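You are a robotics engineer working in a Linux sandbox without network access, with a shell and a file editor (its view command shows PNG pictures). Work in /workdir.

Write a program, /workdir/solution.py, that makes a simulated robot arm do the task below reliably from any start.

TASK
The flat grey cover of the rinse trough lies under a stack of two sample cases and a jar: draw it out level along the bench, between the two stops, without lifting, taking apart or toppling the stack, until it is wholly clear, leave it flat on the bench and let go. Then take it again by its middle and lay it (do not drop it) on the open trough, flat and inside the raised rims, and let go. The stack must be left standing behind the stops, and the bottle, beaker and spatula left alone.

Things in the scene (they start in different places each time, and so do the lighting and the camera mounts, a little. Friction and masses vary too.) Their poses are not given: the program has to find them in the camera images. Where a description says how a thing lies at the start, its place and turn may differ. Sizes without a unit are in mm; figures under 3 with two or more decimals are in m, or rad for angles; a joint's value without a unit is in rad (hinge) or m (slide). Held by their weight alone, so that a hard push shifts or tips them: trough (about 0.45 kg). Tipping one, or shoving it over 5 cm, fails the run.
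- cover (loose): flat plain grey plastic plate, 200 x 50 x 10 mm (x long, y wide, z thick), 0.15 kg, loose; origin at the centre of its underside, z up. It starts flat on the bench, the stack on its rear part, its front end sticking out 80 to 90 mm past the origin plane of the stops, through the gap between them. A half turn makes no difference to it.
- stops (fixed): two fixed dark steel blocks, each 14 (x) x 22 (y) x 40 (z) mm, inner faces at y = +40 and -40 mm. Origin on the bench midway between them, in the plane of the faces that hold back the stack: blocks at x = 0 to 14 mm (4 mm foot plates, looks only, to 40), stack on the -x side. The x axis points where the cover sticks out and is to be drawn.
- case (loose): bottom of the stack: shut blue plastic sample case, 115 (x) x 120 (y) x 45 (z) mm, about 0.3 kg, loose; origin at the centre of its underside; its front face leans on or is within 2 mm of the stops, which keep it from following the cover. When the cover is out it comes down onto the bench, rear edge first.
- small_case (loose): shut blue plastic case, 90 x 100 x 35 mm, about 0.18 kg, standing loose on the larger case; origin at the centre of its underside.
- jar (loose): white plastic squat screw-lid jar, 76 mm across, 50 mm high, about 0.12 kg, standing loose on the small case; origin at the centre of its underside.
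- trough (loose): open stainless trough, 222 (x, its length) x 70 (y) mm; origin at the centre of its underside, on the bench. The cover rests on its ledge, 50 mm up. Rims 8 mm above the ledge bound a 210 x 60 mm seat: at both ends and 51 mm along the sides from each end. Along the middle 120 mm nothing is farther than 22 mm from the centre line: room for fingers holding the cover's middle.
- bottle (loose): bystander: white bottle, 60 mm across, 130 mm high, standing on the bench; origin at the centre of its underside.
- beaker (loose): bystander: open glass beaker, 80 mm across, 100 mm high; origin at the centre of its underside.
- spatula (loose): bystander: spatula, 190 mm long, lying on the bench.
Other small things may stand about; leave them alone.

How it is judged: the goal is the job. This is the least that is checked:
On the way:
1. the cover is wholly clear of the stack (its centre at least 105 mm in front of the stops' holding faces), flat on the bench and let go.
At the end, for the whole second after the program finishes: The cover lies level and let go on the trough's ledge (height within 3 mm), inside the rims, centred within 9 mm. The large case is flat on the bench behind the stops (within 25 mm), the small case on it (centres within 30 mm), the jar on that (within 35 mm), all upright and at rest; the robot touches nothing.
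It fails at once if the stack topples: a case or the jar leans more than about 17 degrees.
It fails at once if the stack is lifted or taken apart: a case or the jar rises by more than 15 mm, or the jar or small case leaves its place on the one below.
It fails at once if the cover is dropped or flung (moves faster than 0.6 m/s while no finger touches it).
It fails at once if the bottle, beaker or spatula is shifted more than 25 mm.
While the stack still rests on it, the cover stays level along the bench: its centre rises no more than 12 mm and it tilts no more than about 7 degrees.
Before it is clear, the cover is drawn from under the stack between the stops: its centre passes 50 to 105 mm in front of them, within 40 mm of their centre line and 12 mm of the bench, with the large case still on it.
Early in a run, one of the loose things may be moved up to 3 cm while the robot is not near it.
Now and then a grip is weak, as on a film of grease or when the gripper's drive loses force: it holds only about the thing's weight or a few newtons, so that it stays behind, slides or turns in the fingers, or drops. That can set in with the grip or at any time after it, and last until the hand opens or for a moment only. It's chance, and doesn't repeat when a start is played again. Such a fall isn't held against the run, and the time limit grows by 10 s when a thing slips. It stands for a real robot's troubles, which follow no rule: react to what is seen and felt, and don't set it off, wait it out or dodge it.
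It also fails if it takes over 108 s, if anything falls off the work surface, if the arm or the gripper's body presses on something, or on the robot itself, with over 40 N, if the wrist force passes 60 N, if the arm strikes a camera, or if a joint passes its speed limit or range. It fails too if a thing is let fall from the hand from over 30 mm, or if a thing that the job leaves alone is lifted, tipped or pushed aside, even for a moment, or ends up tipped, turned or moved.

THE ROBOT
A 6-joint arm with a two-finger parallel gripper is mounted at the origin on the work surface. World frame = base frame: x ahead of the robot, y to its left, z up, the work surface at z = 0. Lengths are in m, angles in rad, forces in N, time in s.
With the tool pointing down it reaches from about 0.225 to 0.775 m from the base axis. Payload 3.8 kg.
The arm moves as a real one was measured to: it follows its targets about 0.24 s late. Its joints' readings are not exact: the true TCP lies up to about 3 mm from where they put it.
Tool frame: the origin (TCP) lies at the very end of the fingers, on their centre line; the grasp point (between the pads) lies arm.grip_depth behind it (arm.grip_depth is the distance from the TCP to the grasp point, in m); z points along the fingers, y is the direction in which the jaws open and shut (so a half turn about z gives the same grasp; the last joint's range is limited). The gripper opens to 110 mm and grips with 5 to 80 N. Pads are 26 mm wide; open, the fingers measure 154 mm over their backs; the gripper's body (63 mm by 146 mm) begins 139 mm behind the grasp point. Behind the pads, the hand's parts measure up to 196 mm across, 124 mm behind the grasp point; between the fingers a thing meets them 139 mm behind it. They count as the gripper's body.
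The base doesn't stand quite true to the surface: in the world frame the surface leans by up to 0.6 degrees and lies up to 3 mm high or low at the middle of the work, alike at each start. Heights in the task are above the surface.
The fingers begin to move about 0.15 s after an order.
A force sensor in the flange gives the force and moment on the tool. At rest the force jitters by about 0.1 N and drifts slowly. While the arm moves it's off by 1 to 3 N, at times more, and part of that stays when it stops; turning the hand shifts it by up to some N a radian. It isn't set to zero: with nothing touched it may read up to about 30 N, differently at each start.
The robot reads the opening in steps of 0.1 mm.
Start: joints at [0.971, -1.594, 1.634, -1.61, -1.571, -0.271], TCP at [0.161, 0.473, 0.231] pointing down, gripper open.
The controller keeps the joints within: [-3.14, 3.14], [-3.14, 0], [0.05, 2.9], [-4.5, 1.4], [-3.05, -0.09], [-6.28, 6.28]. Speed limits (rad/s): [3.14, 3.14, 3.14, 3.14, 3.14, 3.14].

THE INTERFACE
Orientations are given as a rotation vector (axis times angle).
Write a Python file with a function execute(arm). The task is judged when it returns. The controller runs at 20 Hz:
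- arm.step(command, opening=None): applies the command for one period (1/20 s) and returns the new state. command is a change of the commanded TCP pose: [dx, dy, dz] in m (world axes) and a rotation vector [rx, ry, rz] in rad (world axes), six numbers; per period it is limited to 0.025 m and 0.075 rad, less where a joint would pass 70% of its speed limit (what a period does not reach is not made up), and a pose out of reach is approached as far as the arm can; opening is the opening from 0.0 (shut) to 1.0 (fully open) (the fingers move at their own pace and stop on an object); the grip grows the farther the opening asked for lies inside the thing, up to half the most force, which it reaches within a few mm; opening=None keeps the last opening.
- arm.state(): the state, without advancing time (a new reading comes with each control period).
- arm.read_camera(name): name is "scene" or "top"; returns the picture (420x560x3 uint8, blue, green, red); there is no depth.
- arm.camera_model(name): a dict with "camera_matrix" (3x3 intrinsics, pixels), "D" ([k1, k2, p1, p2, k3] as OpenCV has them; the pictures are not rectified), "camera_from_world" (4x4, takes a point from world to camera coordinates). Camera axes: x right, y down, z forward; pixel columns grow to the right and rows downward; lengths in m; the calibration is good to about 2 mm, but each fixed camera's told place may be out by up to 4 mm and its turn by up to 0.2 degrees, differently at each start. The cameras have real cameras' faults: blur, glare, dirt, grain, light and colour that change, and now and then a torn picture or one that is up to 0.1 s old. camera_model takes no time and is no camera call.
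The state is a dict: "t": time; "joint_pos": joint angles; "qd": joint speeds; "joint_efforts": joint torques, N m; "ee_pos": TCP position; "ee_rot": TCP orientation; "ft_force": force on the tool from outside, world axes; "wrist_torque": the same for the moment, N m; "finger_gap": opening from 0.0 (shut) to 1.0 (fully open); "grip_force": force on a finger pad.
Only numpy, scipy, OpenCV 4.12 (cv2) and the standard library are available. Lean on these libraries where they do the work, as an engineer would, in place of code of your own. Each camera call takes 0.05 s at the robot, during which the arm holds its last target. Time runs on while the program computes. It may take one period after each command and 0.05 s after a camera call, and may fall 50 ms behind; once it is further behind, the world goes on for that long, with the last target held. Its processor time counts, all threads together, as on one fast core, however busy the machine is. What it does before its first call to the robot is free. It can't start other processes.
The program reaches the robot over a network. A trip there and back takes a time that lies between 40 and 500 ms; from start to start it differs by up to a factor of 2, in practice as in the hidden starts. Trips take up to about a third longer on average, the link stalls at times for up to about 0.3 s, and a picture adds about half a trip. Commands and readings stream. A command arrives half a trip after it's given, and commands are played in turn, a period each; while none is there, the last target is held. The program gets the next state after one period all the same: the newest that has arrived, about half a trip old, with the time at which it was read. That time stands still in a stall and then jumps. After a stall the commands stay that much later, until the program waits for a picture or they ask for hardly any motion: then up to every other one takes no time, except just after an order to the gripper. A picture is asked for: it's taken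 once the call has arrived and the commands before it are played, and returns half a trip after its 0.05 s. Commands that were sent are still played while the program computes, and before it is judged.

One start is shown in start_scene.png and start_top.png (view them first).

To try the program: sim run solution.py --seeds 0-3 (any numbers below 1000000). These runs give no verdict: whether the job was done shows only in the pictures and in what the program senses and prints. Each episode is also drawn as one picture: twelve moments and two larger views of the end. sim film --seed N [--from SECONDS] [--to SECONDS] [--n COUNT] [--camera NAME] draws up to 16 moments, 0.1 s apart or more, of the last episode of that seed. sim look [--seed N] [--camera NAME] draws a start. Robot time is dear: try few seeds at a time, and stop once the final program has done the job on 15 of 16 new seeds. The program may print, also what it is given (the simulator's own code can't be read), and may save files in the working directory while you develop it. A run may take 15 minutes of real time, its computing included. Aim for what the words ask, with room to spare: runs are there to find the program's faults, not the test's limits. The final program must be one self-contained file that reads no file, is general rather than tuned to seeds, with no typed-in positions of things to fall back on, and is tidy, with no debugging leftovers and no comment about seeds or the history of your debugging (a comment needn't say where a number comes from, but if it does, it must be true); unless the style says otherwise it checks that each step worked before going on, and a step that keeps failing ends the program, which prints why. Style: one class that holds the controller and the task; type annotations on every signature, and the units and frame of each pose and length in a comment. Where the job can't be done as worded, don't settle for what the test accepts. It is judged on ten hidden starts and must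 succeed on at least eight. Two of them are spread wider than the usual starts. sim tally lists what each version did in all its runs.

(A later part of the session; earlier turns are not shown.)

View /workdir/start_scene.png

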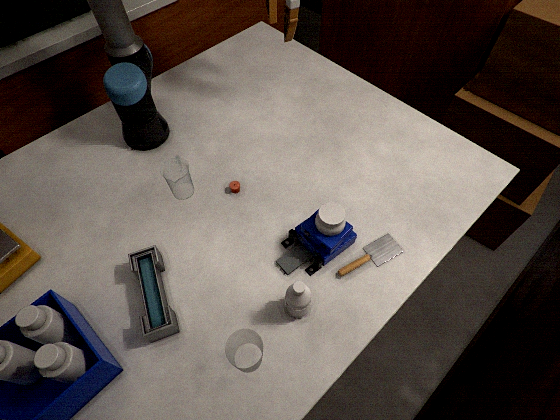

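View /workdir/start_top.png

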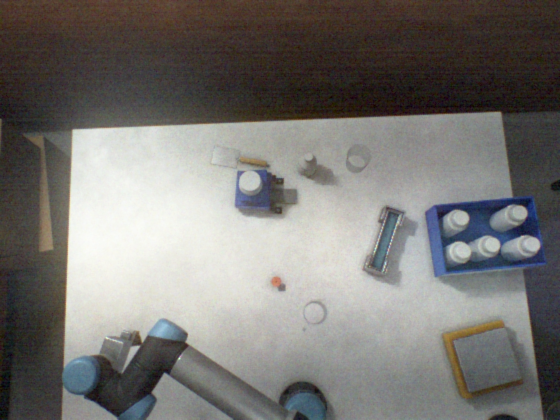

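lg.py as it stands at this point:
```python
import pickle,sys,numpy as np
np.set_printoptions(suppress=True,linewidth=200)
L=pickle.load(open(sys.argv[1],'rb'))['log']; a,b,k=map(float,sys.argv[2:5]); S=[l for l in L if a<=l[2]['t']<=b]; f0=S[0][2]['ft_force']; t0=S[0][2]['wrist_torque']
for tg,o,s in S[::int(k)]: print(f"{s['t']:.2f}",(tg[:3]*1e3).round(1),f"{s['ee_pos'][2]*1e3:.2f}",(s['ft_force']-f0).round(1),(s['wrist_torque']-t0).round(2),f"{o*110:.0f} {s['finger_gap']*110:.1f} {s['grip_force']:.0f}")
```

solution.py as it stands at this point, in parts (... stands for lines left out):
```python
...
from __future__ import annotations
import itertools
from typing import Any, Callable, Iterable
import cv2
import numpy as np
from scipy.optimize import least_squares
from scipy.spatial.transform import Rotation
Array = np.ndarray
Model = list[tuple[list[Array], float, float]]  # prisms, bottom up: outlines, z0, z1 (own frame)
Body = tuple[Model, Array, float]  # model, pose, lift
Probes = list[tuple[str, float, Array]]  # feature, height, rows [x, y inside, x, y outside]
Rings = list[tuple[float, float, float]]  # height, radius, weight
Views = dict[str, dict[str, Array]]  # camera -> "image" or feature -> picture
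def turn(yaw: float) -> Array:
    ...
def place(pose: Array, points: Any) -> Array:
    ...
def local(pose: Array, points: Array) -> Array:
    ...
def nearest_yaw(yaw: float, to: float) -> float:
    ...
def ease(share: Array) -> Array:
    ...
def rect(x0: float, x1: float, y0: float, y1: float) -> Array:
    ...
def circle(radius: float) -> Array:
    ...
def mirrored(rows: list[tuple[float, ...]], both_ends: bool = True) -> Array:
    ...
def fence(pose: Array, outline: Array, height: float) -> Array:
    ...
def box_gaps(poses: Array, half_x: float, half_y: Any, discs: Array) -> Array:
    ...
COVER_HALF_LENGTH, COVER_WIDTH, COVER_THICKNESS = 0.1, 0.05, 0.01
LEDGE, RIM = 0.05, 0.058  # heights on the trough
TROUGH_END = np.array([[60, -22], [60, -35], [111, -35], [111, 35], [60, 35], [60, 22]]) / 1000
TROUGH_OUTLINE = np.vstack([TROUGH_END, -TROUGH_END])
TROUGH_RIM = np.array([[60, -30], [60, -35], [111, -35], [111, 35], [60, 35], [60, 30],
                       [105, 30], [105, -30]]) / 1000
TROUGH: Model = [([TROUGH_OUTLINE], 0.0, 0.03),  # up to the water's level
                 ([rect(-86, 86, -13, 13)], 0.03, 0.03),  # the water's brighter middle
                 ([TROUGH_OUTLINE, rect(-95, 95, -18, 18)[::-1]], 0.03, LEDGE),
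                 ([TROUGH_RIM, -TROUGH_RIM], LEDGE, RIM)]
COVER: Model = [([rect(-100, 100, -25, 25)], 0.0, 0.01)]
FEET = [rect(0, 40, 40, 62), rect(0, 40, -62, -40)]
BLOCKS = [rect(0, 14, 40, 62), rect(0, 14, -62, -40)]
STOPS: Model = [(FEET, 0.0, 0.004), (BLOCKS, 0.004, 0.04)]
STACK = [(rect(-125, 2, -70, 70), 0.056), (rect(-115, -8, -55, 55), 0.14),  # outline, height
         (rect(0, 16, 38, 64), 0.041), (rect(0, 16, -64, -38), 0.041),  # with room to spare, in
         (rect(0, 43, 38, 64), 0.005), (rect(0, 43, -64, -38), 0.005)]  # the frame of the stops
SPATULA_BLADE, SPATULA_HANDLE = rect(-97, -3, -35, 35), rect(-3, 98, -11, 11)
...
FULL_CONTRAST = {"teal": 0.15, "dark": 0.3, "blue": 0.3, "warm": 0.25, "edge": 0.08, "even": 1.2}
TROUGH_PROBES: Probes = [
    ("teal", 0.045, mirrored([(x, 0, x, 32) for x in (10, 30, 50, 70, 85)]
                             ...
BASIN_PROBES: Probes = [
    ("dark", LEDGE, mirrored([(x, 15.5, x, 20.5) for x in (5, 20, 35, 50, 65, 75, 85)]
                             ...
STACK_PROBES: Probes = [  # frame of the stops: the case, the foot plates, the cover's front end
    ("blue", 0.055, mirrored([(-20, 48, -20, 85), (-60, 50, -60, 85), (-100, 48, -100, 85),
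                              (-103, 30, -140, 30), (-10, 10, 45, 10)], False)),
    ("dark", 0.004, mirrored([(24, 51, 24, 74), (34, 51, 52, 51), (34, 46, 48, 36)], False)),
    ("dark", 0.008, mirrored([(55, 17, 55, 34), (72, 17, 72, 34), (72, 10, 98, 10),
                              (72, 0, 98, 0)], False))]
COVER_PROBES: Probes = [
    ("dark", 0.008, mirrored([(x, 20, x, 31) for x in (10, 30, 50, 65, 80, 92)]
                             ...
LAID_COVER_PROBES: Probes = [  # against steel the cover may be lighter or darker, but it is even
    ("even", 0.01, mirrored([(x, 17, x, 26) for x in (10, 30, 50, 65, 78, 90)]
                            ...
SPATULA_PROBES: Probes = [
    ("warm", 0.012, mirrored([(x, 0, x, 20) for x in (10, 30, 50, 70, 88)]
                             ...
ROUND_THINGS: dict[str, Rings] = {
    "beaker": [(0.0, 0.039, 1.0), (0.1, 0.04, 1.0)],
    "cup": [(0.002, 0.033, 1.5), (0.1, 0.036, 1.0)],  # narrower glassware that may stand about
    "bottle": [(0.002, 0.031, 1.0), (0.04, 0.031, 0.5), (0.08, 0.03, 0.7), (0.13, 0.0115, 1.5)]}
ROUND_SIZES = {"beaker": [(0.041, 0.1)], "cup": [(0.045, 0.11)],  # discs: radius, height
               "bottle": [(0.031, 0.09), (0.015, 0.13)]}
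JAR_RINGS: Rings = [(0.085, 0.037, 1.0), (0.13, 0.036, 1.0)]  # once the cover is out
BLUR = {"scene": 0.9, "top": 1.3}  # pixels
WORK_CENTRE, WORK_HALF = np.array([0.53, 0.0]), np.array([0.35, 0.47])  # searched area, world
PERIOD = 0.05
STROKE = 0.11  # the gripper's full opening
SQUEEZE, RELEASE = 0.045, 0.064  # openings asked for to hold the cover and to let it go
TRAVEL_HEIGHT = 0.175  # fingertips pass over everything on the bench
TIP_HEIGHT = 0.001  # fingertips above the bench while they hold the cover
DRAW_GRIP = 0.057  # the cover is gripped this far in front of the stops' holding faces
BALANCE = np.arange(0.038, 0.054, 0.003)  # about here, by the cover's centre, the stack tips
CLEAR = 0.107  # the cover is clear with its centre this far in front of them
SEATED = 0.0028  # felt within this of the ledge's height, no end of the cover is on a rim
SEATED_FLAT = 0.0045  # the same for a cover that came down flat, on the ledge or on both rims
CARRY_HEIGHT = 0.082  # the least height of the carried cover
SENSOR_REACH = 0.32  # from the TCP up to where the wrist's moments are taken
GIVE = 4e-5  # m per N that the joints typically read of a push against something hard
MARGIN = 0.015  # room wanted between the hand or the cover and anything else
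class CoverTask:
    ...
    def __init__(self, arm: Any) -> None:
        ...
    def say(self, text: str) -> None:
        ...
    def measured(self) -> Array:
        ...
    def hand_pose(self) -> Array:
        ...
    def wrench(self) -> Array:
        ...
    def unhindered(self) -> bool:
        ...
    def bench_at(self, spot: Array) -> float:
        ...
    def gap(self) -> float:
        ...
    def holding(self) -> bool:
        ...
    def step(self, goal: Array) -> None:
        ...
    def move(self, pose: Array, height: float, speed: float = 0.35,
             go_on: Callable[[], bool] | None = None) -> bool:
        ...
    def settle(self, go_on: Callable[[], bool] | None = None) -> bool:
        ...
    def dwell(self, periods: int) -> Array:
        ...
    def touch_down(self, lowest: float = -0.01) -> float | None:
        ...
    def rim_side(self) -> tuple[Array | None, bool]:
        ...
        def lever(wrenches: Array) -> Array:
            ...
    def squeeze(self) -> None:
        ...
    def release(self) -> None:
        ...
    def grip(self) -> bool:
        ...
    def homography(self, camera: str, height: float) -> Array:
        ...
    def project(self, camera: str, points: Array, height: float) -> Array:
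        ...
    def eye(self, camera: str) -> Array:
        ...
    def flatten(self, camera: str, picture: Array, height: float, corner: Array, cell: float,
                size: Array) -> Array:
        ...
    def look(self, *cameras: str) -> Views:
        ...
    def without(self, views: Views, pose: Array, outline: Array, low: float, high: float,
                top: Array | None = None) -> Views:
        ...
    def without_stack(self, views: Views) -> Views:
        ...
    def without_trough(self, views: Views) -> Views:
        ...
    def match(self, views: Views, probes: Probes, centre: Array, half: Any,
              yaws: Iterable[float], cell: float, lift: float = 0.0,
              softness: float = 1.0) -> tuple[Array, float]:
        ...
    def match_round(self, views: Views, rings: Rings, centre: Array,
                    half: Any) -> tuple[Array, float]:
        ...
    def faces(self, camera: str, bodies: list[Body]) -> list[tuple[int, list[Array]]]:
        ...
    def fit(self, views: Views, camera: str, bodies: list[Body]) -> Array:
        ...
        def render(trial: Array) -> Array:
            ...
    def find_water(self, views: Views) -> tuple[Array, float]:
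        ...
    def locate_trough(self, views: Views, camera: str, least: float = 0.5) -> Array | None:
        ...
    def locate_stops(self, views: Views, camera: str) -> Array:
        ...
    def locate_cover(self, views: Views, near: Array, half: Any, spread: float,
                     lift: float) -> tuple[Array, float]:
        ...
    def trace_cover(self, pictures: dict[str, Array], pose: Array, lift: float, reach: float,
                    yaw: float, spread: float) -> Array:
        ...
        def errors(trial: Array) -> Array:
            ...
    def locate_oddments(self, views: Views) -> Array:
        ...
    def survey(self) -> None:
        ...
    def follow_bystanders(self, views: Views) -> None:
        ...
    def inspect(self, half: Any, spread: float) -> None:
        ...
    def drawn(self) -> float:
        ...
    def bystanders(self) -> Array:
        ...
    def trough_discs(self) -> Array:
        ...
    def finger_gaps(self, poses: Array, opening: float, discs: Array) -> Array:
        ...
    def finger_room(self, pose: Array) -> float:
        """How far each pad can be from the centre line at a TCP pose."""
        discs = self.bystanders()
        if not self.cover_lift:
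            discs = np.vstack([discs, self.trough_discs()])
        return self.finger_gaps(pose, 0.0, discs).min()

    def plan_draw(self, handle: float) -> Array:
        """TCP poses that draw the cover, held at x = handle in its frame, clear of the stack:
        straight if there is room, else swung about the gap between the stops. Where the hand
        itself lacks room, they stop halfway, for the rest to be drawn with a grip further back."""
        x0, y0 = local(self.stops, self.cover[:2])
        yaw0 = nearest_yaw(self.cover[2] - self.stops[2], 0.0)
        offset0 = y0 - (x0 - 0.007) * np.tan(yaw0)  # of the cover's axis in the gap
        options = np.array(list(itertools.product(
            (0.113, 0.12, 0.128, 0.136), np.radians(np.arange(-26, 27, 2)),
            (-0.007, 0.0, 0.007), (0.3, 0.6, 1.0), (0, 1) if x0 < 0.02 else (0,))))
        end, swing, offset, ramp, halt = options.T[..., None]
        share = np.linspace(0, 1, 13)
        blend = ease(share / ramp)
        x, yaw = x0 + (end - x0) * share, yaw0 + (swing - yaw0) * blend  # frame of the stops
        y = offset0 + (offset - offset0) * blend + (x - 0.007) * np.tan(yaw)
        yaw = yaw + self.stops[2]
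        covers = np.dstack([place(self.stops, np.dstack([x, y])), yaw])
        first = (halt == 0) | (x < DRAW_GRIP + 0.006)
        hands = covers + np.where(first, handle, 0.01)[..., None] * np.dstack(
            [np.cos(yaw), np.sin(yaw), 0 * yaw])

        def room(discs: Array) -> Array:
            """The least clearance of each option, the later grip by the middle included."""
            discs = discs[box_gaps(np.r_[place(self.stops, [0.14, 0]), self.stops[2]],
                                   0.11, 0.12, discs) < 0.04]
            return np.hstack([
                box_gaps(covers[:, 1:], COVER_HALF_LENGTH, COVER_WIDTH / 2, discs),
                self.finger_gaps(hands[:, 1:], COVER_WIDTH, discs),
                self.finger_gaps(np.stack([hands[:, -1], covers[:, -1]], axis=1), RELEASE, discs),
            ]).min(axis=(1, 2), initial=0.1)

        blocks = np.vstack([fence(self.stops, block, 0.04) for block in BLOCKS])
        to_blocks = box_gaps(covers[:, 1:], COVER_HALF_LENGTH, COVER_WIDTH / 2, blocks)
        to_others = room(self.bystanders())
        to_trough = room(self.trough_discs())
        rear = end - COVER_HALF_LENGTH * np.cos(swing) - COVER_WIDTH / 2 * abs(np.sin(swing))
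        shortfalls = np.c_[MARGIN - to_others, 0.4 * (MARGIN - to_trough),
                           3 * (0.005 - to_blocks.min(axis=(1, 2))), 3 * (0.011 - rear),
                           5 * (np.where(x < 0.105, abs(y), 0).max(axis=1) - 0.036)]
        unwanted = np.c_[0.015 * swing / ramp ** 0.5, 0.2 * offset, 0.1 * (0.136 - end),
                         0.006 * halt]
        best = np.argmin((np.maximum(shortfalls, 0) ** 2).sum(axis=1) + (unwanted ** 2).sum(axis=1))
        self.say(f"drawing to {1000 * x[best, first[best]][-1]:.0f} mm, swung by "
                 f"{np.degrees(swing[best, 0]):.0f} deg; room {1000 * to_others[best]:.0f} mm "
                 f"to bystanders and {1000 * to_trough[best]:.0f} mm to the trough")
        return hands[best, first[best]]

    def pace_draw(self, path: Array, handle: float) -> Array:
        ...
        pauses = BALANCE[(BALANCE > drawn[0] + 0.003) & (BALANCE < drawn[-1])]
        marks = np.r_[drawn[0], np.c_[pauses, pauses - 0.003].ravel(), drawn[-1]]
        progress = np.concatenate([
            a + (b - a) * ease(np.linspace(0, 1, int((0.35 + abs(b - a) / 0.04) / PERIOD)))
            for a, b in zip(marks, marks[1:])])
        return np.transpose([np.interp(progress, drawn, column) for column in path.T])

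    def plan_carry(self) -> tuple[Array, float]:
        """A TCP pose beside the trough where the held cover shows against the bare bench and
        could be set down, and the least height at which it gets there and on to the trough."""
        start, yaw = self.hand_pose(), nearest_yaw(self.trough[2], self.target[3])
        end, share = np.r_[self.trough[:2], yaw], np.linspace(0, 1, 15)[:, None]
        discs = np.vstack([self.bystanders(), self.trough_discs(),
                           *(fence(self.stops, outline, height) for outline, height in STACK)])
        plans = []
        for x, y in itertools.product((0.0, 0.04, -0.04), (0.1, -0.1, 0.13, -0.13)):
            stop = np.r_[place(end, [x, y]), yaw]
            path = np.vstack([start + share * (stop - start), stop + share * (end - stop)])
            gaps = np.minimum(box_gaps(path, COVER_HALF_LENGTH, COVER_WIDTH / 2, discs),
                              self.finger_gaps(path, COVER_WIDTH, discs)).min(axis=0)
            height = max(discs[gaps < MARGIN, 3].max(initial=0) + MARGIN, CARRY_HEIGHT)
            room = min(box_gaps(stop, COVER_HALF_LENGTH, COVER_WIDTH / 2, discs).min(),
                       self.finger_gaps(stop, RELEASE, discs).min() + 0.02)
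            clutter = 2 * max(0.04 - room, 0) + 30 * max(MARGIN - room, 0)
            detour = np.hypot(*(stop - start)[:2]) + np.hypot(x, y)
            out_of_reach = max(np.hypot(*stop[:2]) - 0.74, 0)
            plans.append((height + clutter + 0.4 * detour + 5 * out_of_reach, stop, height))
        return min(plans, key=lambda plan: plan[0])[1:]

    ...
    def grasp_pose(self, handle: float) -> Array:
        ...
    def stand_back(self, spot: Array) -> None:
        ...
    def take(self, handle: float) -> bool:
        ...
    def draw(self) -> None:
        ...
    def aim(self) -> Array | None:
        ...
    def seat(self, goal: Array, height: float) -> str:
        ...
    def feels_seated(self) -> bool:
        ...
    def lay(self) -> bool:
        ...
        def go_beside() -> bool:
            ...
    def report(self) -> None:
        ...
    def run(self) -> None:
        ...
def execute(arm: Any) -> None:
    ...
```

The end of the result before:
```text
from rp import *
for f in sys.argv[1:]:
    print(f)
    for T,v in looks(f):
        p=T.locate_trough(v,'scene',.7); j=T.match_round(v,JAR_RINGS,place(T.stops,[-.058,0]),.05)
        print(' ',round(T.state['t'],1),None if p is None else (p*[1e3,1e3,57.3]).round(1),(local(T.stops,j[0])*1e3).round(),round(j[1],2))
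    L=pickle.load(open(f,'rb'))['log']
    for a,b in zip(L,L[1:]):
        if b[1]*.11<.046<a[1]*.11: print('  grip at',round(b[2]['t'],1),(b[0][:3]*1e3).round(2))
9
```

```bash
cd /workdir && cat rp.py; cat > t7.py <<'E'
from rp import *
for f in sys.argv[1:]:
    print(f)
    for T,v in looks(f):
        if not 10<T.state['t']<40 or T.target[2]<.17: continue
        t=T.locate_trough(v,'scene')
        if t is not None: T.trough=t
        b=T.without_trough(T.without_stack(v)); c0,_=T.locate_cover(b,T.cover,.06,.3,0.)
        d0=local(T.stops,c0[:2])[0]; o=[]
        for e in (.06,.075,.09,.1,.113,.12,.136):
            near=np.r_[place(c0,[(e-d0)*np.sign(np.cos(c0[2]-T.stops[2])),0]),c0[2]]
            c,s=T.locate_cover(b,near,.1,.1,0.); o.append((round(e*1e3),round(local(T.stops,c[:2])[0]*1e3)))
        print(' ',round(T.state['t'],1),o)
E
python3 t7.py logs/*.pkl
```

```text
import pickle,sys,glob,numpy as np,cv2
from solution import *
class Fake:
    def __init__(s,P): s.P=P; s.n=-1
    def state(s): return s.P[0]['st']
    def camera_model(s,n): return s.P[0]['cameras'][n]
    def read_camera(s,n): s.n+=1; return s.P[s.n%3]['im']
def looks(f):
    P=[p for p in pickle.load(open(f,'rb'))['pics'] if p['n']=='scene']
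    for i in range(3,len(P)-2,3):
        T=CoverTask(Fake(P[i:i+3]))
        for k in('target','bench','stops','trough','cover','cover_lift'): setattr(T,k,P[i][k])
        yield T,T.look('scene')
def crop(T,v,polys,c):
    im=v['scene']['image']; u=T.project('scene',c[None,:2],.05)[0]; o=cv2.getRectSubPix(im,(121,121),tuple(u)); o=cv2.resize(np.clip(o*200/np.percentile(o,80),0,255).astype(np.uint8),None,fx=4,fy=4,interpolation=cv2.INTER_CUBIC)
    for p,poly,z,col in polys:
        for q in (T.project('scene',place(p,poly),z)-u+60.5)*4-.5: cv2.circle(o,tuple(np.rint(q).astype(int).tolist()),2,col,-1)
    return o
def save(I,n=4):
    while len(I)%n: I.append(I[0]*0)
    cv2.imwrite('z.png',np.vstack([np.hstack(I[i:i+n]) for i in range(0,len(I),n)]))
if __name__=='__main__':
    I=[]; C=COVER[0][0][0]
    for f in sys.argv[1:]:
        for T,v in looks(f):
            if T.locate_trough(v,'scene') is not None: continue
            p,s=T.locate_covered_trough(v); r=lambda p:np.r_[local(T.trough,p[:2])*1e3,np.degrees(p[2]-T.trough[2])].round(1)
            print(f,round(T.state['t'],1),r(getattr(T,'first',p)),r(p),round(s,2))
            I.append(crop(T,v,[(getattr(T,'first',p),C,.06,(0,0,255)),(p,C,.06,(0,255,0)),(T.trough,rect(-111,111,-35,35),.058,(255,255,0))],p))
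    save(I)
logs/1799224681.01.pkl
  22.6 [(60, 135), (75, 135), (90, 135), (100, 135), (113, 135), (120, 135), (136, 135)]
logs/1799224681.57.pkl
  21.7 [(60, 118), (75, 118), (90, 118), (100, 118), (113, 118), (120, 118), (136, 118)]
logs/1799224682.48.pkl
  22.9 [(60, 120), (75, 120), (90, 120), (100, 120), (113, 120), (120, 120), (136, 120)]
logs/1799224703.43.pkl
  23.3 [(60, 118), (75, 118), (90, 118), (100, 118), (113, 118), (120, 118), (136, 118)]
logs/1799225119.90.pkl
  22.5 [(60, 124), (75, 124), (90, 124), (100, 124), (113, 124), (120, 124), (136, 124)]
logs/1799225128.45.pkl
  20.1 [(60, 59), (75, 77), (90, 89), (100, 102), (113, 112), (120, 59), (136, 136)]
  32.4 [(60, 96), (75, 74), (90, 89), (100, 97), (113, 112), (120, 96), (136, 138)]
logs/1799225134.88.pkl
  21.2 [(60, 60), (75, 60), (90, 60), (100, 60), (113, 60), (120, 60), (136, 60)]
  33.9 [(60, 119), (75, 119), (90, 119), (100, 119), (113, 119), (120, 119), (136, 119)]
logs/1799225249.89.pkl
  27.2 [(60, 121), (75, 121), (90, 121), (100, 121), (113, 121), (120, 121), (136, 121)]
  28.9 [(60, 121), (75, 121), (90, 121), (100, 121), (113, 121), (120, 121), (136, 121)]
logs/1799225273.16.pkl
  24.9 [(60, 63), (75, 74), (90, 89), (100, 102), (113, 112), (120, 73), (136, 138)]
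  36.3 [(60, 53), (75, 72), (90, 87), (100, 99), (113, 110), (120, 117), (136, 139)]
```

```bash
cd /workdir && awk 'length>100{print FILENAME": "FNR}' solution.py; python3 -m pyflakes solution.py 2>&1 | head; for c in $(grep -oE '^[A-Z_, ]+(:| =)' solution.py | tr -d ':=' | tr ',' ' '); do n=$(grep -cw $c solution.py); [ $n -lt 2 ] && echo unused $c; done; cat hook.py; echo draw > mode; cat solution.py hook.py tail.py > dev.py; sim run dev.py --seeds 5 2>&1 | tail -30
```

```text
def HOOK(task):
    import os
    mode=open('/workdir/mode').read().split()[0]; spy=task.arm; step=spy.step; st={'n':0,'done':False}
    def due():
        s=task; z=s.target[2]-s.bench
        if s.opening!=SQUEEZE or not s.holding(): return False
        if mode=='draw': return not s.carried and local(s.stops,s.target[:2])[0]>.11
        if mode=='carry': return s.carried and z>.08 and np.hypot(*(s.target[:2]-s.trough[:2]))<.2
        if mode=='seat': return s.carried and z<.0615 and np.hypot(*(s.target[:2]-s.trough[:2]))<.02
        if mode=='cross': return s.carried and np.hypot(*(s.target[:2]-s.trough[:2]))<.025
    def step2(c,o=None):
        if not st['done'] and due(): st['done']=True; st['n']=14 if mode=='draw' else 3; print('inject',mode,task.state['t'])
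        if st['n']>0: st['n']-=1; o=.052/.11
        return step(c,o)
    spy.step=step2
seed 5: ran (56.38 s, 2.19 s of it while the program computed)
  peaks (forces smoothed over 0.04 s; joint_speed as a share of its limit): {'wrist_N': 21.04, 'joint_speed': 0.43}
  printed:
      3.2 s  stops at [0.535 0.188 4.565], trough at [ 0.41  -0.171  2.748]
      9.0 s  drawing to 136 mm, swung by 0 deg; room 53 mm to bystanders and 100 mm to the trough
    inject draw 17.4
     30.1 s  the cover lies 136 mm in front of the stops
     41.7 s  the cover's centre is seen [-8.7 -2.2] mm from the hand's
     48.5 s  the cover is borne -0.4 mm from the ledge's height
     53.0 s  the cover lies on the trough, [-1.  0.] mm from the trough's centre
     54.8 s  done: the cover is on the ledge, and the stack's jar is at [-84.  14.] mm from the stops
    /workdir/logs/1799225354.34.pkl bench 0.0022936701698270407
seed 5 drawn, picture: /workdir/pics/film_61_5.png
1 run
```

```bash
cd /workdir && python3 t7.py logs/1799225354.34.pkl; python3 lg.py logs/1799225354.34.pkl 17 26 5 | cut -c1-100; python3 - <<'E'
from rp import *
I=[];C=COVER[0][0][0]
for T,v in looks('logs/1799225354.34.pkl'):
    if 25<T.state['t']<45:
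        lift=0 if T.state['t']<35 else T.target[2]-T.bench-.001
        near=T.cover if not lift else T.hand_pose()
        b=T.without_trough(T.without_stack(v))
        for reach in(.0025,.025):
            p,s=T.match(b,COVER_PROBES,near[:2],reach,[near[2]],.0025,lift); q=p
            for r in(.008,.005): q=T.trace_cover(b['scene'],q,lift,r,near[2],0.)
            print(T.state['t'],reach,(local(near,p[:2])*1e3).round(1),round(s,2),(local(near,q[:2])*1e3).round(1))
        I.append(crop(T,v,[(q,C,lift+.01,(0,255,0)),(near,C,lift+.01,(0,0,255))],q))
save(I,2)
E
```

View /workdir/z.png

```text
logs/1799225354.34.pkl
  29.0 [(60, 136), (75, 136), (90, 136), (100, 136), (113, 136), (120, 136), (136, 136)]
17.05 [520.4  91.4   2.2] 2.04 [0. 0. 0.] [0. 0. 0.] 45 47.2 40
17.30 [519.3  82.1   2.2] 2.06 [0.1 0.3 1.2] [ 0.06 -0.02  0.01] 45 47.2 40
17.55 [518.7  77.5   2.2] 2.09 [-0.3  0.   1.5] [ 0.04 -0.04 -0.02] 52 47.2 40
17.80 [518.8  78.5   2.2] 2.11 [0.1 0.2 0.8] [ 0.08 -0.06 -0.02] 52 47.2 40
18.05 [519.1  80.3   2.2] 2.19 [ 0.2 -2.2  2.7] [-0.84  0.1  -0.04] 52 51.7 0
18.31 [518.6  76.9   2.2] 2.19 [-0.4 -2.3  2.5] [-0.83  0.1  -0.03] 45 52.0 0
18.55 [518.2  74.4   2.2] 2.19 [-0.2 -2.3  2.1] [-0.82  0.09 -0.04] 45 52.0 0
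18.77 [518.6  76.8   2.2] 2.19 [0.2 0.8 2.7] [ 0.33 -0.06 -0.04] 45 47.2 40
19.06 [518.5  76.6   2.2] 2.20 [-0.2  1.4  2.5] [ 0.38 -0.06 -0.04] 45 47.2 40
19.28 [517.9  72.2   2.2] 2.20 [-0.8 -3.9  2.8] [-1.41  0.27  0.01] 45 47.2 40
19.55 [517.8  72.    2.2] 2.20 [ 0.6 -0.7  2.3] [-0.14 -0.08 -0.06] 45 47.2 40
19.80 [518.2  74.4   2.2] 2.21 [1.1 1.5 3.2] [ 0.41 -0.12 -0.04] 45 47.2 40
20.04 [517.8  71.9   2.2] 2.21 [-0.3 -1.   2.9] [-0.24  0.14 -0.05] 45 47.2 40
20.30 [517.3  68.5   2.2] 2.21 [-1.  -4.4  3.1] [-1.39  0.22 -0.03] 45 47.2 40
20.55 [517.6  70.3   2.2] 2.21 [0.3 0.9 2.6] [ 0.32 -0.11 -0.06] 45 47.2 40
20.79 [517.7  71.2   2.2] 2.23 [0.2 1.  2.9] [ 0.34 -0.07 -0.03] 45 47.2 40
21.05 [517.1  67.    2.2] 2.23 [-1.2 -4.8  3.7] [-1.53  0.32  0.02] 45 47.2 40
21.30 [516.9  65.7   2.2] 2.22 [ 0.2 -2.9  2.7] [-0.84  0.03 -0.05] 45 47.2 40
21.54 [517.3  68.3   2.2] 2.23 [ 0.3 -0.6  2.8] [-0.21  0.01 -0.04] 45 47.2 40
21.77 [517.1  66.9   2.2] 2.24 [-0.4 -0.9  3.2] [-0.23  0.03 -0.03] 45 47.2 40
22.06 [516.5  62.7   2.2] 2.24 [-0.5 -4.3  3.1] [-1.43  0.21 -0.04] 45 47.2 40
22.30 [516.6  63.7   2.2] 2.24 [ 0.5 -0.1  2.8] [-0.15 -0.04 -0.05] 45 47.2 40
22.55 [516.9  65.5   2.2] 2.24 [-0.4 -0.5  3.1] [-0.13  0.06 -0.02] 45 47.2 40
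22.80 [516.5  62.9   2.2] 2.25 [-1.1 -4.3  3.6] [-1.42  0.32  0.02] 45 47.2 40
23.04 [515.5  56.    2.2] 2.25 [-0.5 -4.3  3. ] [-1.43  0.21 -0.04] 45 47.2 40
23.31 [513.9  45.8   2.2] 2.25 [-0.6 -0.2  2.8] [-0.14  0.04 -0.03] 45 47.2 40
23.54 [512.1  33.5   2.2] 2.28 [-0.3 -0.3  2.9] [-0.16  0.05 -0.03] 45 47.2 40
23.78 [510.2  20.3   2.2] 2.32 [-0.1 -0.4  3.7] [-0.13  0.03 -0.04] 45 47.2 40
24.05 [508.2   7.4   2.2] 2.37 [-0.2 -0.3  5.1] [-0.1   0.07 -0.04] 45 47.2 40
24.30 [506.5  -4.2   2.2] 2.43 [-0.1  0.3  6.1] [-0.04  0.09 -0.03] 45 47.2 40
24.55 [505.2 -13.3   2.2] 2.49 [-0.  -0.9  6.4] [-0.31  0.11 -0.05] 45 47.2 40
24.78 [504.4 -18.6   2.2] 2.53 [-0.  -0.4  7.1] [-0.22  0.1  -0.04] 45 47.2 40
25.03 [504.2 -19.6   2.2] 2.58 [ 0.2 -0.5  8.3] [-0.19  0.09 -0.05] 45 47.2 40
25.30 [504.2 -19.6   2.2] 2.61 [ 0.1 -0.8  8.1] [-0.19  0.1  -0.06] 64 47.2 40
25.56 [504.2 -19.6   2.2] 2.62 [-0.  -0.4  8. ] [-0.18  0.1  -0.04] 64 47.2 40
25.80 [504.2 -19.6   2.2] 2.31 [-0.6 -2.6  1.9] [-0.81  0.12 -0.04] 64 60.5 0
29.0333 0.0025 [2.1 2.8] 0.77 [-0.2 -0.8]
29.0333 0.025 [4.6 3.2] 0.83 [-0.1 -0.8]
40.6 0.0025 [-1.3 -3.3] 0.45 [-8.7 -2.2]
40.6 0.025 [-1.3 -3.3] 0.45 [-8.7 -2.2]
```

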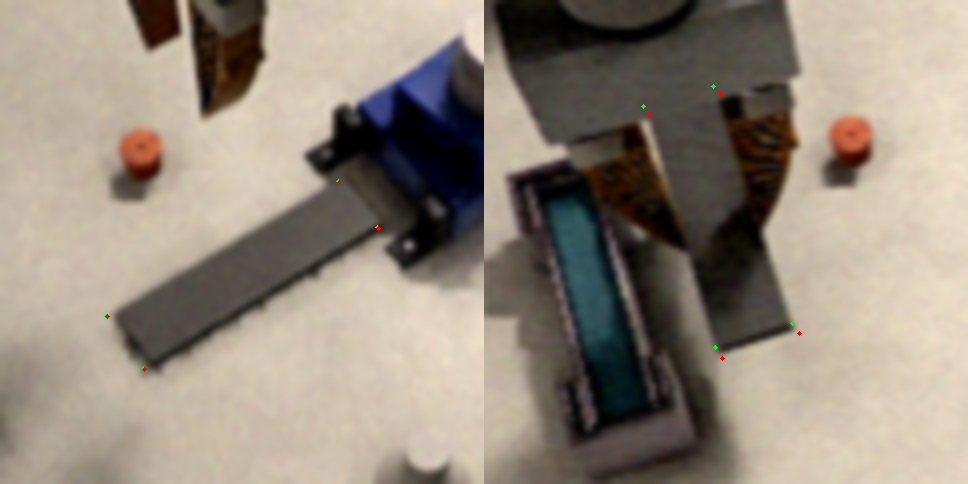

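```bash
cd /workdir && python3 - <<'E'
exec(open('ed.py').read())
rep('''        first = (halt == 0) | (x < DRAW_GRIP + 0.006)
''','''        first = (halt == 0) | (x < DRAW_GRIP + 0.006)  # after a halt the grip is near the middle
''')
save()
print(s[s.index('    def plan_draw('):s.index('    def plan_carry(')])
E
awk 'length>100{print FILENAME": "FNR}' solution.py; sim run solution.py --seeds 200-203 2>&1
```

```text
    def plan_draw(self, handle: float) -> Array:
        """TCP poses that draw the cover, held at x = handle in its frame, clear of the stack:
        straight if there is room, else swung about the gap between the stops. Where the hand
        itself lacks room, they stop halfway, for the rest to be drawn with a grip further back."""
        x0, y0 = local(self.stops, self.cover[:2])
        yaw0 = nearest_yaw(self.cover[2] - self.stops[2], 0.0)
        offset0 = y0 - (x0 - 0.007) * np.tan(yaw0)  # of the cover's axis in the gap
        options = np.array(list(itertools.product(
            (0.113, 0.12, 0.128, 0.136), np.radians(np.arange(-26, 27, 2)),
            (-0.007, 0.0, 0.007), (0.3, 0.6, 1.0), (0, 1) if x0 < 0.02 else (0,))))
        end, swing, offset, ramp, halt = options.T[..., None]
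        share = np.linspace(0, 1, 13)
        blend = ease(share / ramp)
        x, yaw = x0 + (end - x0) * share, yaw0 + (swing - yaw0) * blend  # frame of the stops
        y = offset0 + (offset - offset0) * blend + (x - 0.007) * np.tan(yaw)
        yaw = yaw + self.stops[2]
        covers = np.dstack([place(self.stops, np.dstack([x, y])), yaw])
        first = (halt == 0) | (x < DRAW_GRIP + 0.006)  # after a halt the grip is near the middle
        hands = covers + np.where(first, handle, 0.01)[..., None] * np.dstack(
            [np.cos(yaw), np.sin(yaw), 0 * yaw])

        def room(discs: Array) -> Array:
            """The least clearance of each option, the later grip by the middle included."""
            discs = discs[box_gaps(np.r_[place(self.stops, [0.14, 0]), self.stops[2]],
                                   0.11, 0.12, discs) < 0.04]
            return np.hstack([
                box_gaps(covers[:, 1:], COVER_HALF_LENGTH, COVER_WIDTH / 2, discs),
                self.finger_gaps(hands[:, 1:], COVER_WIDTH, discs),
                self.finger_gaps(np.stack([hands[:, -1], covers[:, -1]], axis=1), RELEASE, discs),
            ]).min(axis=(1, 2), initial=0.1)

        blocks = np.vstack([fence(self.stops, block, 0.04) for block in BLOCKS])
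        to_blocks = box_gaps(covers[:, 1:], COVER_HALF_LENGTH, COVER_WIDTH / 2, blocks)
        to_others = room(self.bystanders())
        to_trough = room(self.trough_discs())
        rear = end - COVER_HALF_LENGTH * np.cos(swing) - COVER_WIDTH / 2 * abs(np.sin(swing))
        shortfalls = np.c_[MARGIN - to_others, 0.4 * (MARGIN - to_trough),
                           3 * (0.005 - to_blocks.min(axis=(1, 2))), 3 * (0.011 - rear),
                           5 * (np.where(x < 0.105, abs(y), 0).max(axis=1) - 0.036)]
        unwanted = np.c_[0.015 * swing / ramp ** 0.5, 0.2 * offset, 0.1 * (0.136 - end),
                         0.006 * halt]
        best = np.argmin((np.maximum(shortfalls, 0) ** 2).sum(axis=1) + (unwanted ** 2).sum(axis=1))
        self.say(f"drawing to {1000 * x[best, first[best]][-1]:.0f} mm, swung by "
                 f"{np.degrees(swing[best, 0]):.0f} deg; room {1000 * to_others[best]:.0f} mm "
                 f"to bystanders and {1000 * to_trough[best]:.0f} mm to the trough")
        return hands[best, first[best]]

    def pace_draw(self, path: Array, handle: float) -> Array:
        """The TCP pose of each period along a path from plan_draw. Friction on the stops would
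        hold the stack up past its balance and then let it slam down, so near the balance the
        cover is eased back now and then."""
        swing = nearest_yaw(path[:, 2] - self.stops[2], 0.0)
        drawn = local(self.stops, path[:, :2])[:, 0] - handle * np.cos(swing)
        pauses = BALANCE[(BALANCE > drawn[0] + 0.003) & (BALANCE < drawn[-1])]
        marks = np.r_[drawn[0], np.c_[pauses, pauses - 0.003].ravel(), drawn[-1]]
        progress = np.concatenate([
            a + (b - a) * ease(np.linspace(0, 1, int((0.35 + abs(b - a) / 0.04) / PERIOD)))
            for a, b in zip(marks, marks[1:])])
        return np.transpose([np.interp(progress, drawn, column) for column in path.T])


seed 200: ran (56.53 s, 2.6 s of it while the program computed)
  peaks (forces smoothed over 0.04 s; joint_speed as a share of its limit): {'wrist_N': 23.94, 'joint_speed': 0.24}
  printed:
      3.1 s  stops at [0.48  0.336 4.523], trough at [ 0.434 -0.265  0.37 ]
      8.5 s  drawing to 136 mm, swung by 0 deg; room 30 mm to bystanders and 100 mm to the trough
     30.0 s  the cover lies 136 mm in front of the stops
     41.9 s  the cover's centre is seen [-0.3  2.3] mm from the hand's
     48.7 s  the cover is borne +0.9 mm from the ledge's height
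     53.2 s  the cover lies on the trough, [-1.  2.] mm from the trough's centre
     55.1 s  done: the cover is on the ledge, and the stack's jar is at [-102.    7.] mm from the stops
seed 201: ran (57.44 s, 2.83 s of it while the program computed)
  peaks (forces smoothed over 0.04 s; joint_speed as a share of its limit): {'wrist_N': 15.93, 'joint_speed': 0.45}
  printed:
      3.1 s  stops at [0.592 0.236 4.753], trough at [ 0.489 -0.321  0.   ]
      9.6 s  drawing to 136 mm, swung by 0 deg; room 54 mm to bystanders and 100 mm to the trough
     30.5 s  the cover lies 136 mm in front of the stops
     42.5 s  the cover's centre is seen [-2.5  0.4] mm from the hand's
     49.5 s  the cover is borne +0.1 mm from the ledge's height
     54.1 s  the cover lies on the trough, [-1. -1.] mm from the trough's centre
     56.0 s  done: the cover is on the ledge, and the stack's jar is at [-109.  -10.] mm from the stops
seed 202: ran (49.23 s, 1.97 s of it while the program computed)
  peaks (forces smoothed over 0.04 s; joint_speed as a share of its limit): {'wrist_N': 18.1, 'joint_speed': 0.47}
  printed:
      2.0 s  stops at [0.431 0.197 4.794], trough at [ 0.379 -0.328 -0.007]
      6.5 s  drawing to 136 mm, swung by 14 deg; room 11 mm to bystanders and 100 mm to the trough
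     25.8 s  the cover lies 135 mm in front of the stops
     36.3 s  the cover's centre is seen [-4.8 -1.7] mm from the hand's
     42.9 s  the cover is borne -0.1 mm from the ledge's height
     46.5 s  the cover lies on the trough, [0. 0.] mm from the trough's centre
     47.8 s  done: the cover is on the ledge, and the stack's jar is at [-85.   2.] mm from the stops
seed 203: ran (54.45 s, 2.57 s of it while the program computed)
  peaks (forces smoothed over 0.04 s; joint_speed as a share of its limit): {'wrist_N': 15.21, 'joint_speed': 0.22}
  printed:
      2.8 s  stops at [0.646 0.22  4.543], trough at [ 0.596 -0.276  0.22 ]
      8.8 s  drawing to 136 mm, swung by 0 deg; room 67 mm to bystanders and 100 mm to the trough
     29.4 s  the cover lies 136 mm in front of the stops
     40.7 s  the cover's centre is seen [-1.1  1. ] mm from the hand's
     47.0 s  the cover is borne +1.1 mm from the ledge's height
     51.3 s  the cover lies on the trough, [-2.  1.] mm from the trough's centre
     53.0 s  done: the cover is on the ledge, and the stack's jar is at [-67.  -2.] mm from the stops
seed 200 drawn, picture: /workdir/pics/film_65_200.png
seed 201 drawn, picture: /workdir/pics/film_65_201.png
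seed 202 drawn, picture: /workdir/pics/film_65_202.png
seed 203 drawn, picture: /workdir/pics/film_65_203.png
4 run
```

View /workdir/pics/film_65_200.png

View /workdir/pics/film_65_201.png

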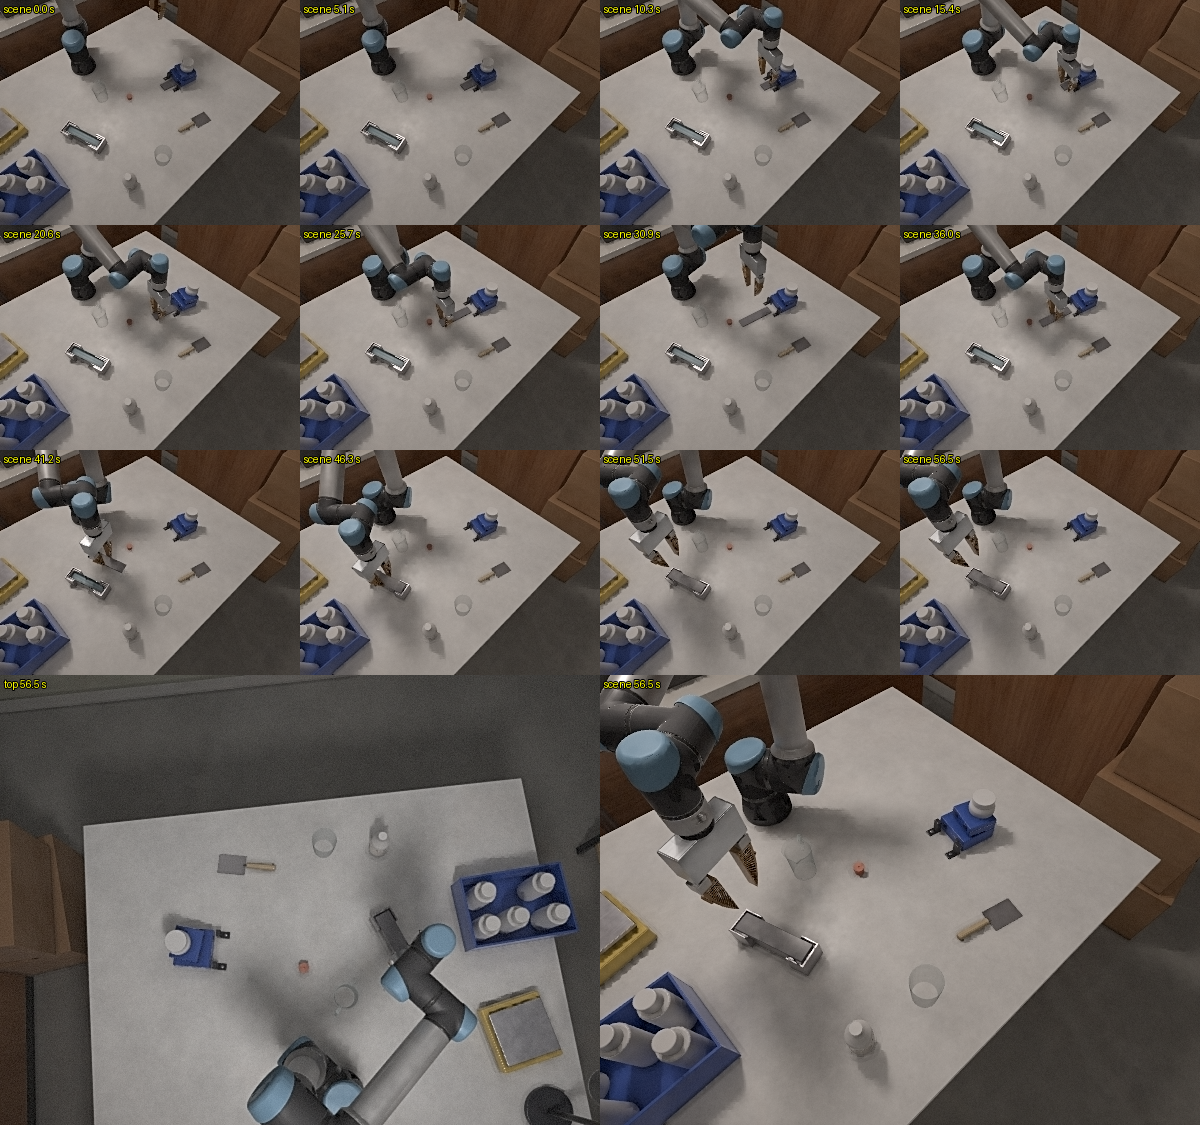

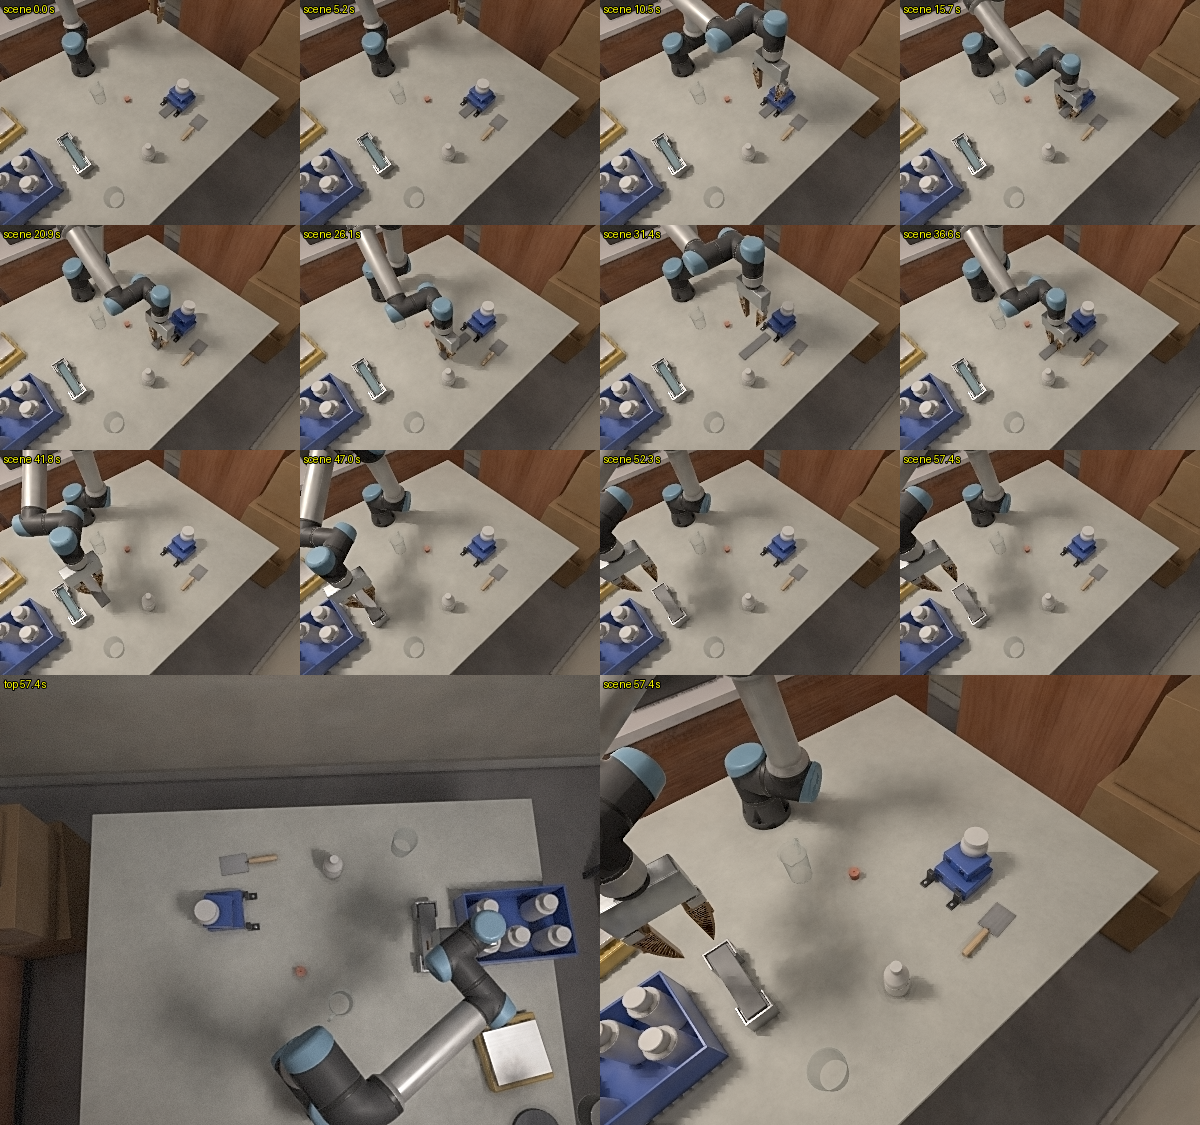

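```bash
cd /workdir && cat > short.py <<'E'

def HOOK(task):
    def lay():
        task.move(np.r_[place(task.stops,[.25,0]),task.target[3]],TRAVEL_HEIGHT); task.settle(); task.look('scene','top'); raise RuntimeError('short')
    task.lay=lay
E
python3 - <<'E'
import cv2,numpy as np
R=[]
for s,(a,b) in {200:((195,947),(965,822)),201:((222,911),(960,865))}.items():
    im=cv2.imread(f'pics/film_65_{s}.png')
    R.append(np.hstack([cv2.resize(cv2.getRectSubPix(im,(100,100),c),None,fx=6,fy=6,interpolation=cv2.INTER_CUBIC) for c in(a,b)]))
cv2.imwrite('z.png',cv2.convertScaleAbs(np.vstack(R),alpha=1.4))
E
sim film --seed 201 --from 18 --to 27 --n 16 --camera scene
```

View /workdir/z.png

```text
picture: /workdir/pics/part_3_201.png
```

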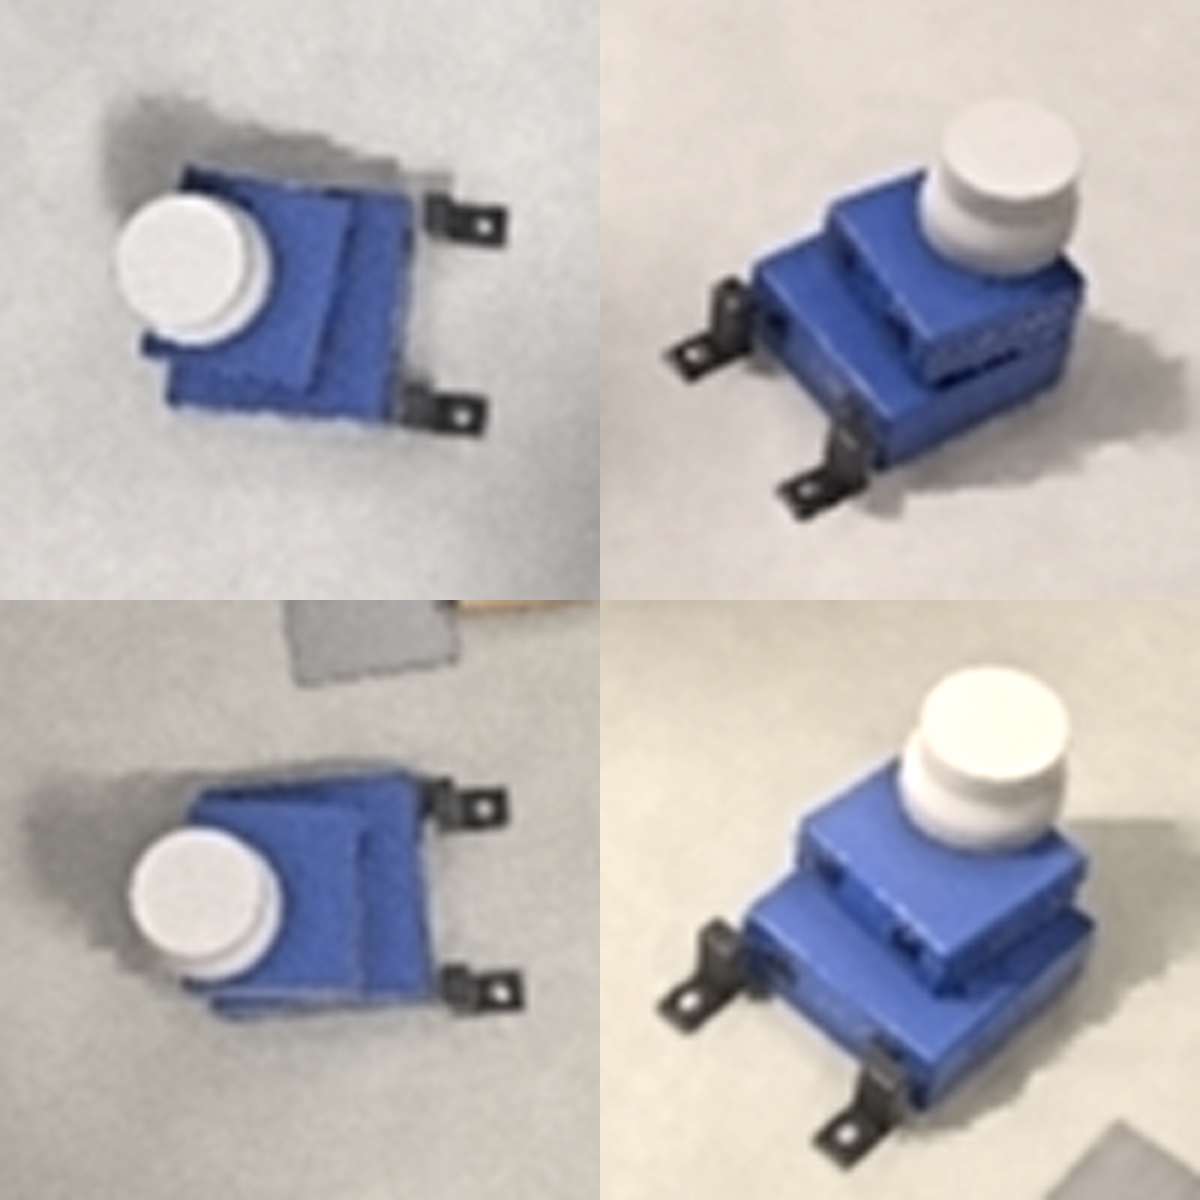

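```bash
cd /workdir && cat > fz.py <<'E'
import cv2,sys,numpy as np,subprocess
seed,t0,t1,cx,cy=sys.argv[1:6]; cam=sys.argv[6] if len(sys.argv)>6 else 'scene'
p=subprocess.run(f'sim film --seed {seed} --from {t0} --to {t1} --n 16 --camera {cam}',shell=True,capture_output=True,text=True).stdout.split()[-1]
im=cv2.imread(p); R=[]
for i in range(16):
    f=im[i//4*225:i//4*225+225,i%4*300:i%4*300+300]
    o=cv2.convertScaleAbs(cv2.resize(cv2.getRectSubPix(f,(50,50),(int(cx),int(cy))),None,fx=7,fy=7,interpolation=cv2.INTER_CUBIC),alpha=1.4); o[:16,:80]=f[:16,:80]; R.append(o)
cv2.imwrite('z.png',np.vstack([np.hstack(R[i:i+4]) for i in range(0,16,4)]))
E
python3 fz.py 201 18.5 27.5 182 93
```

View /workdir/z.png

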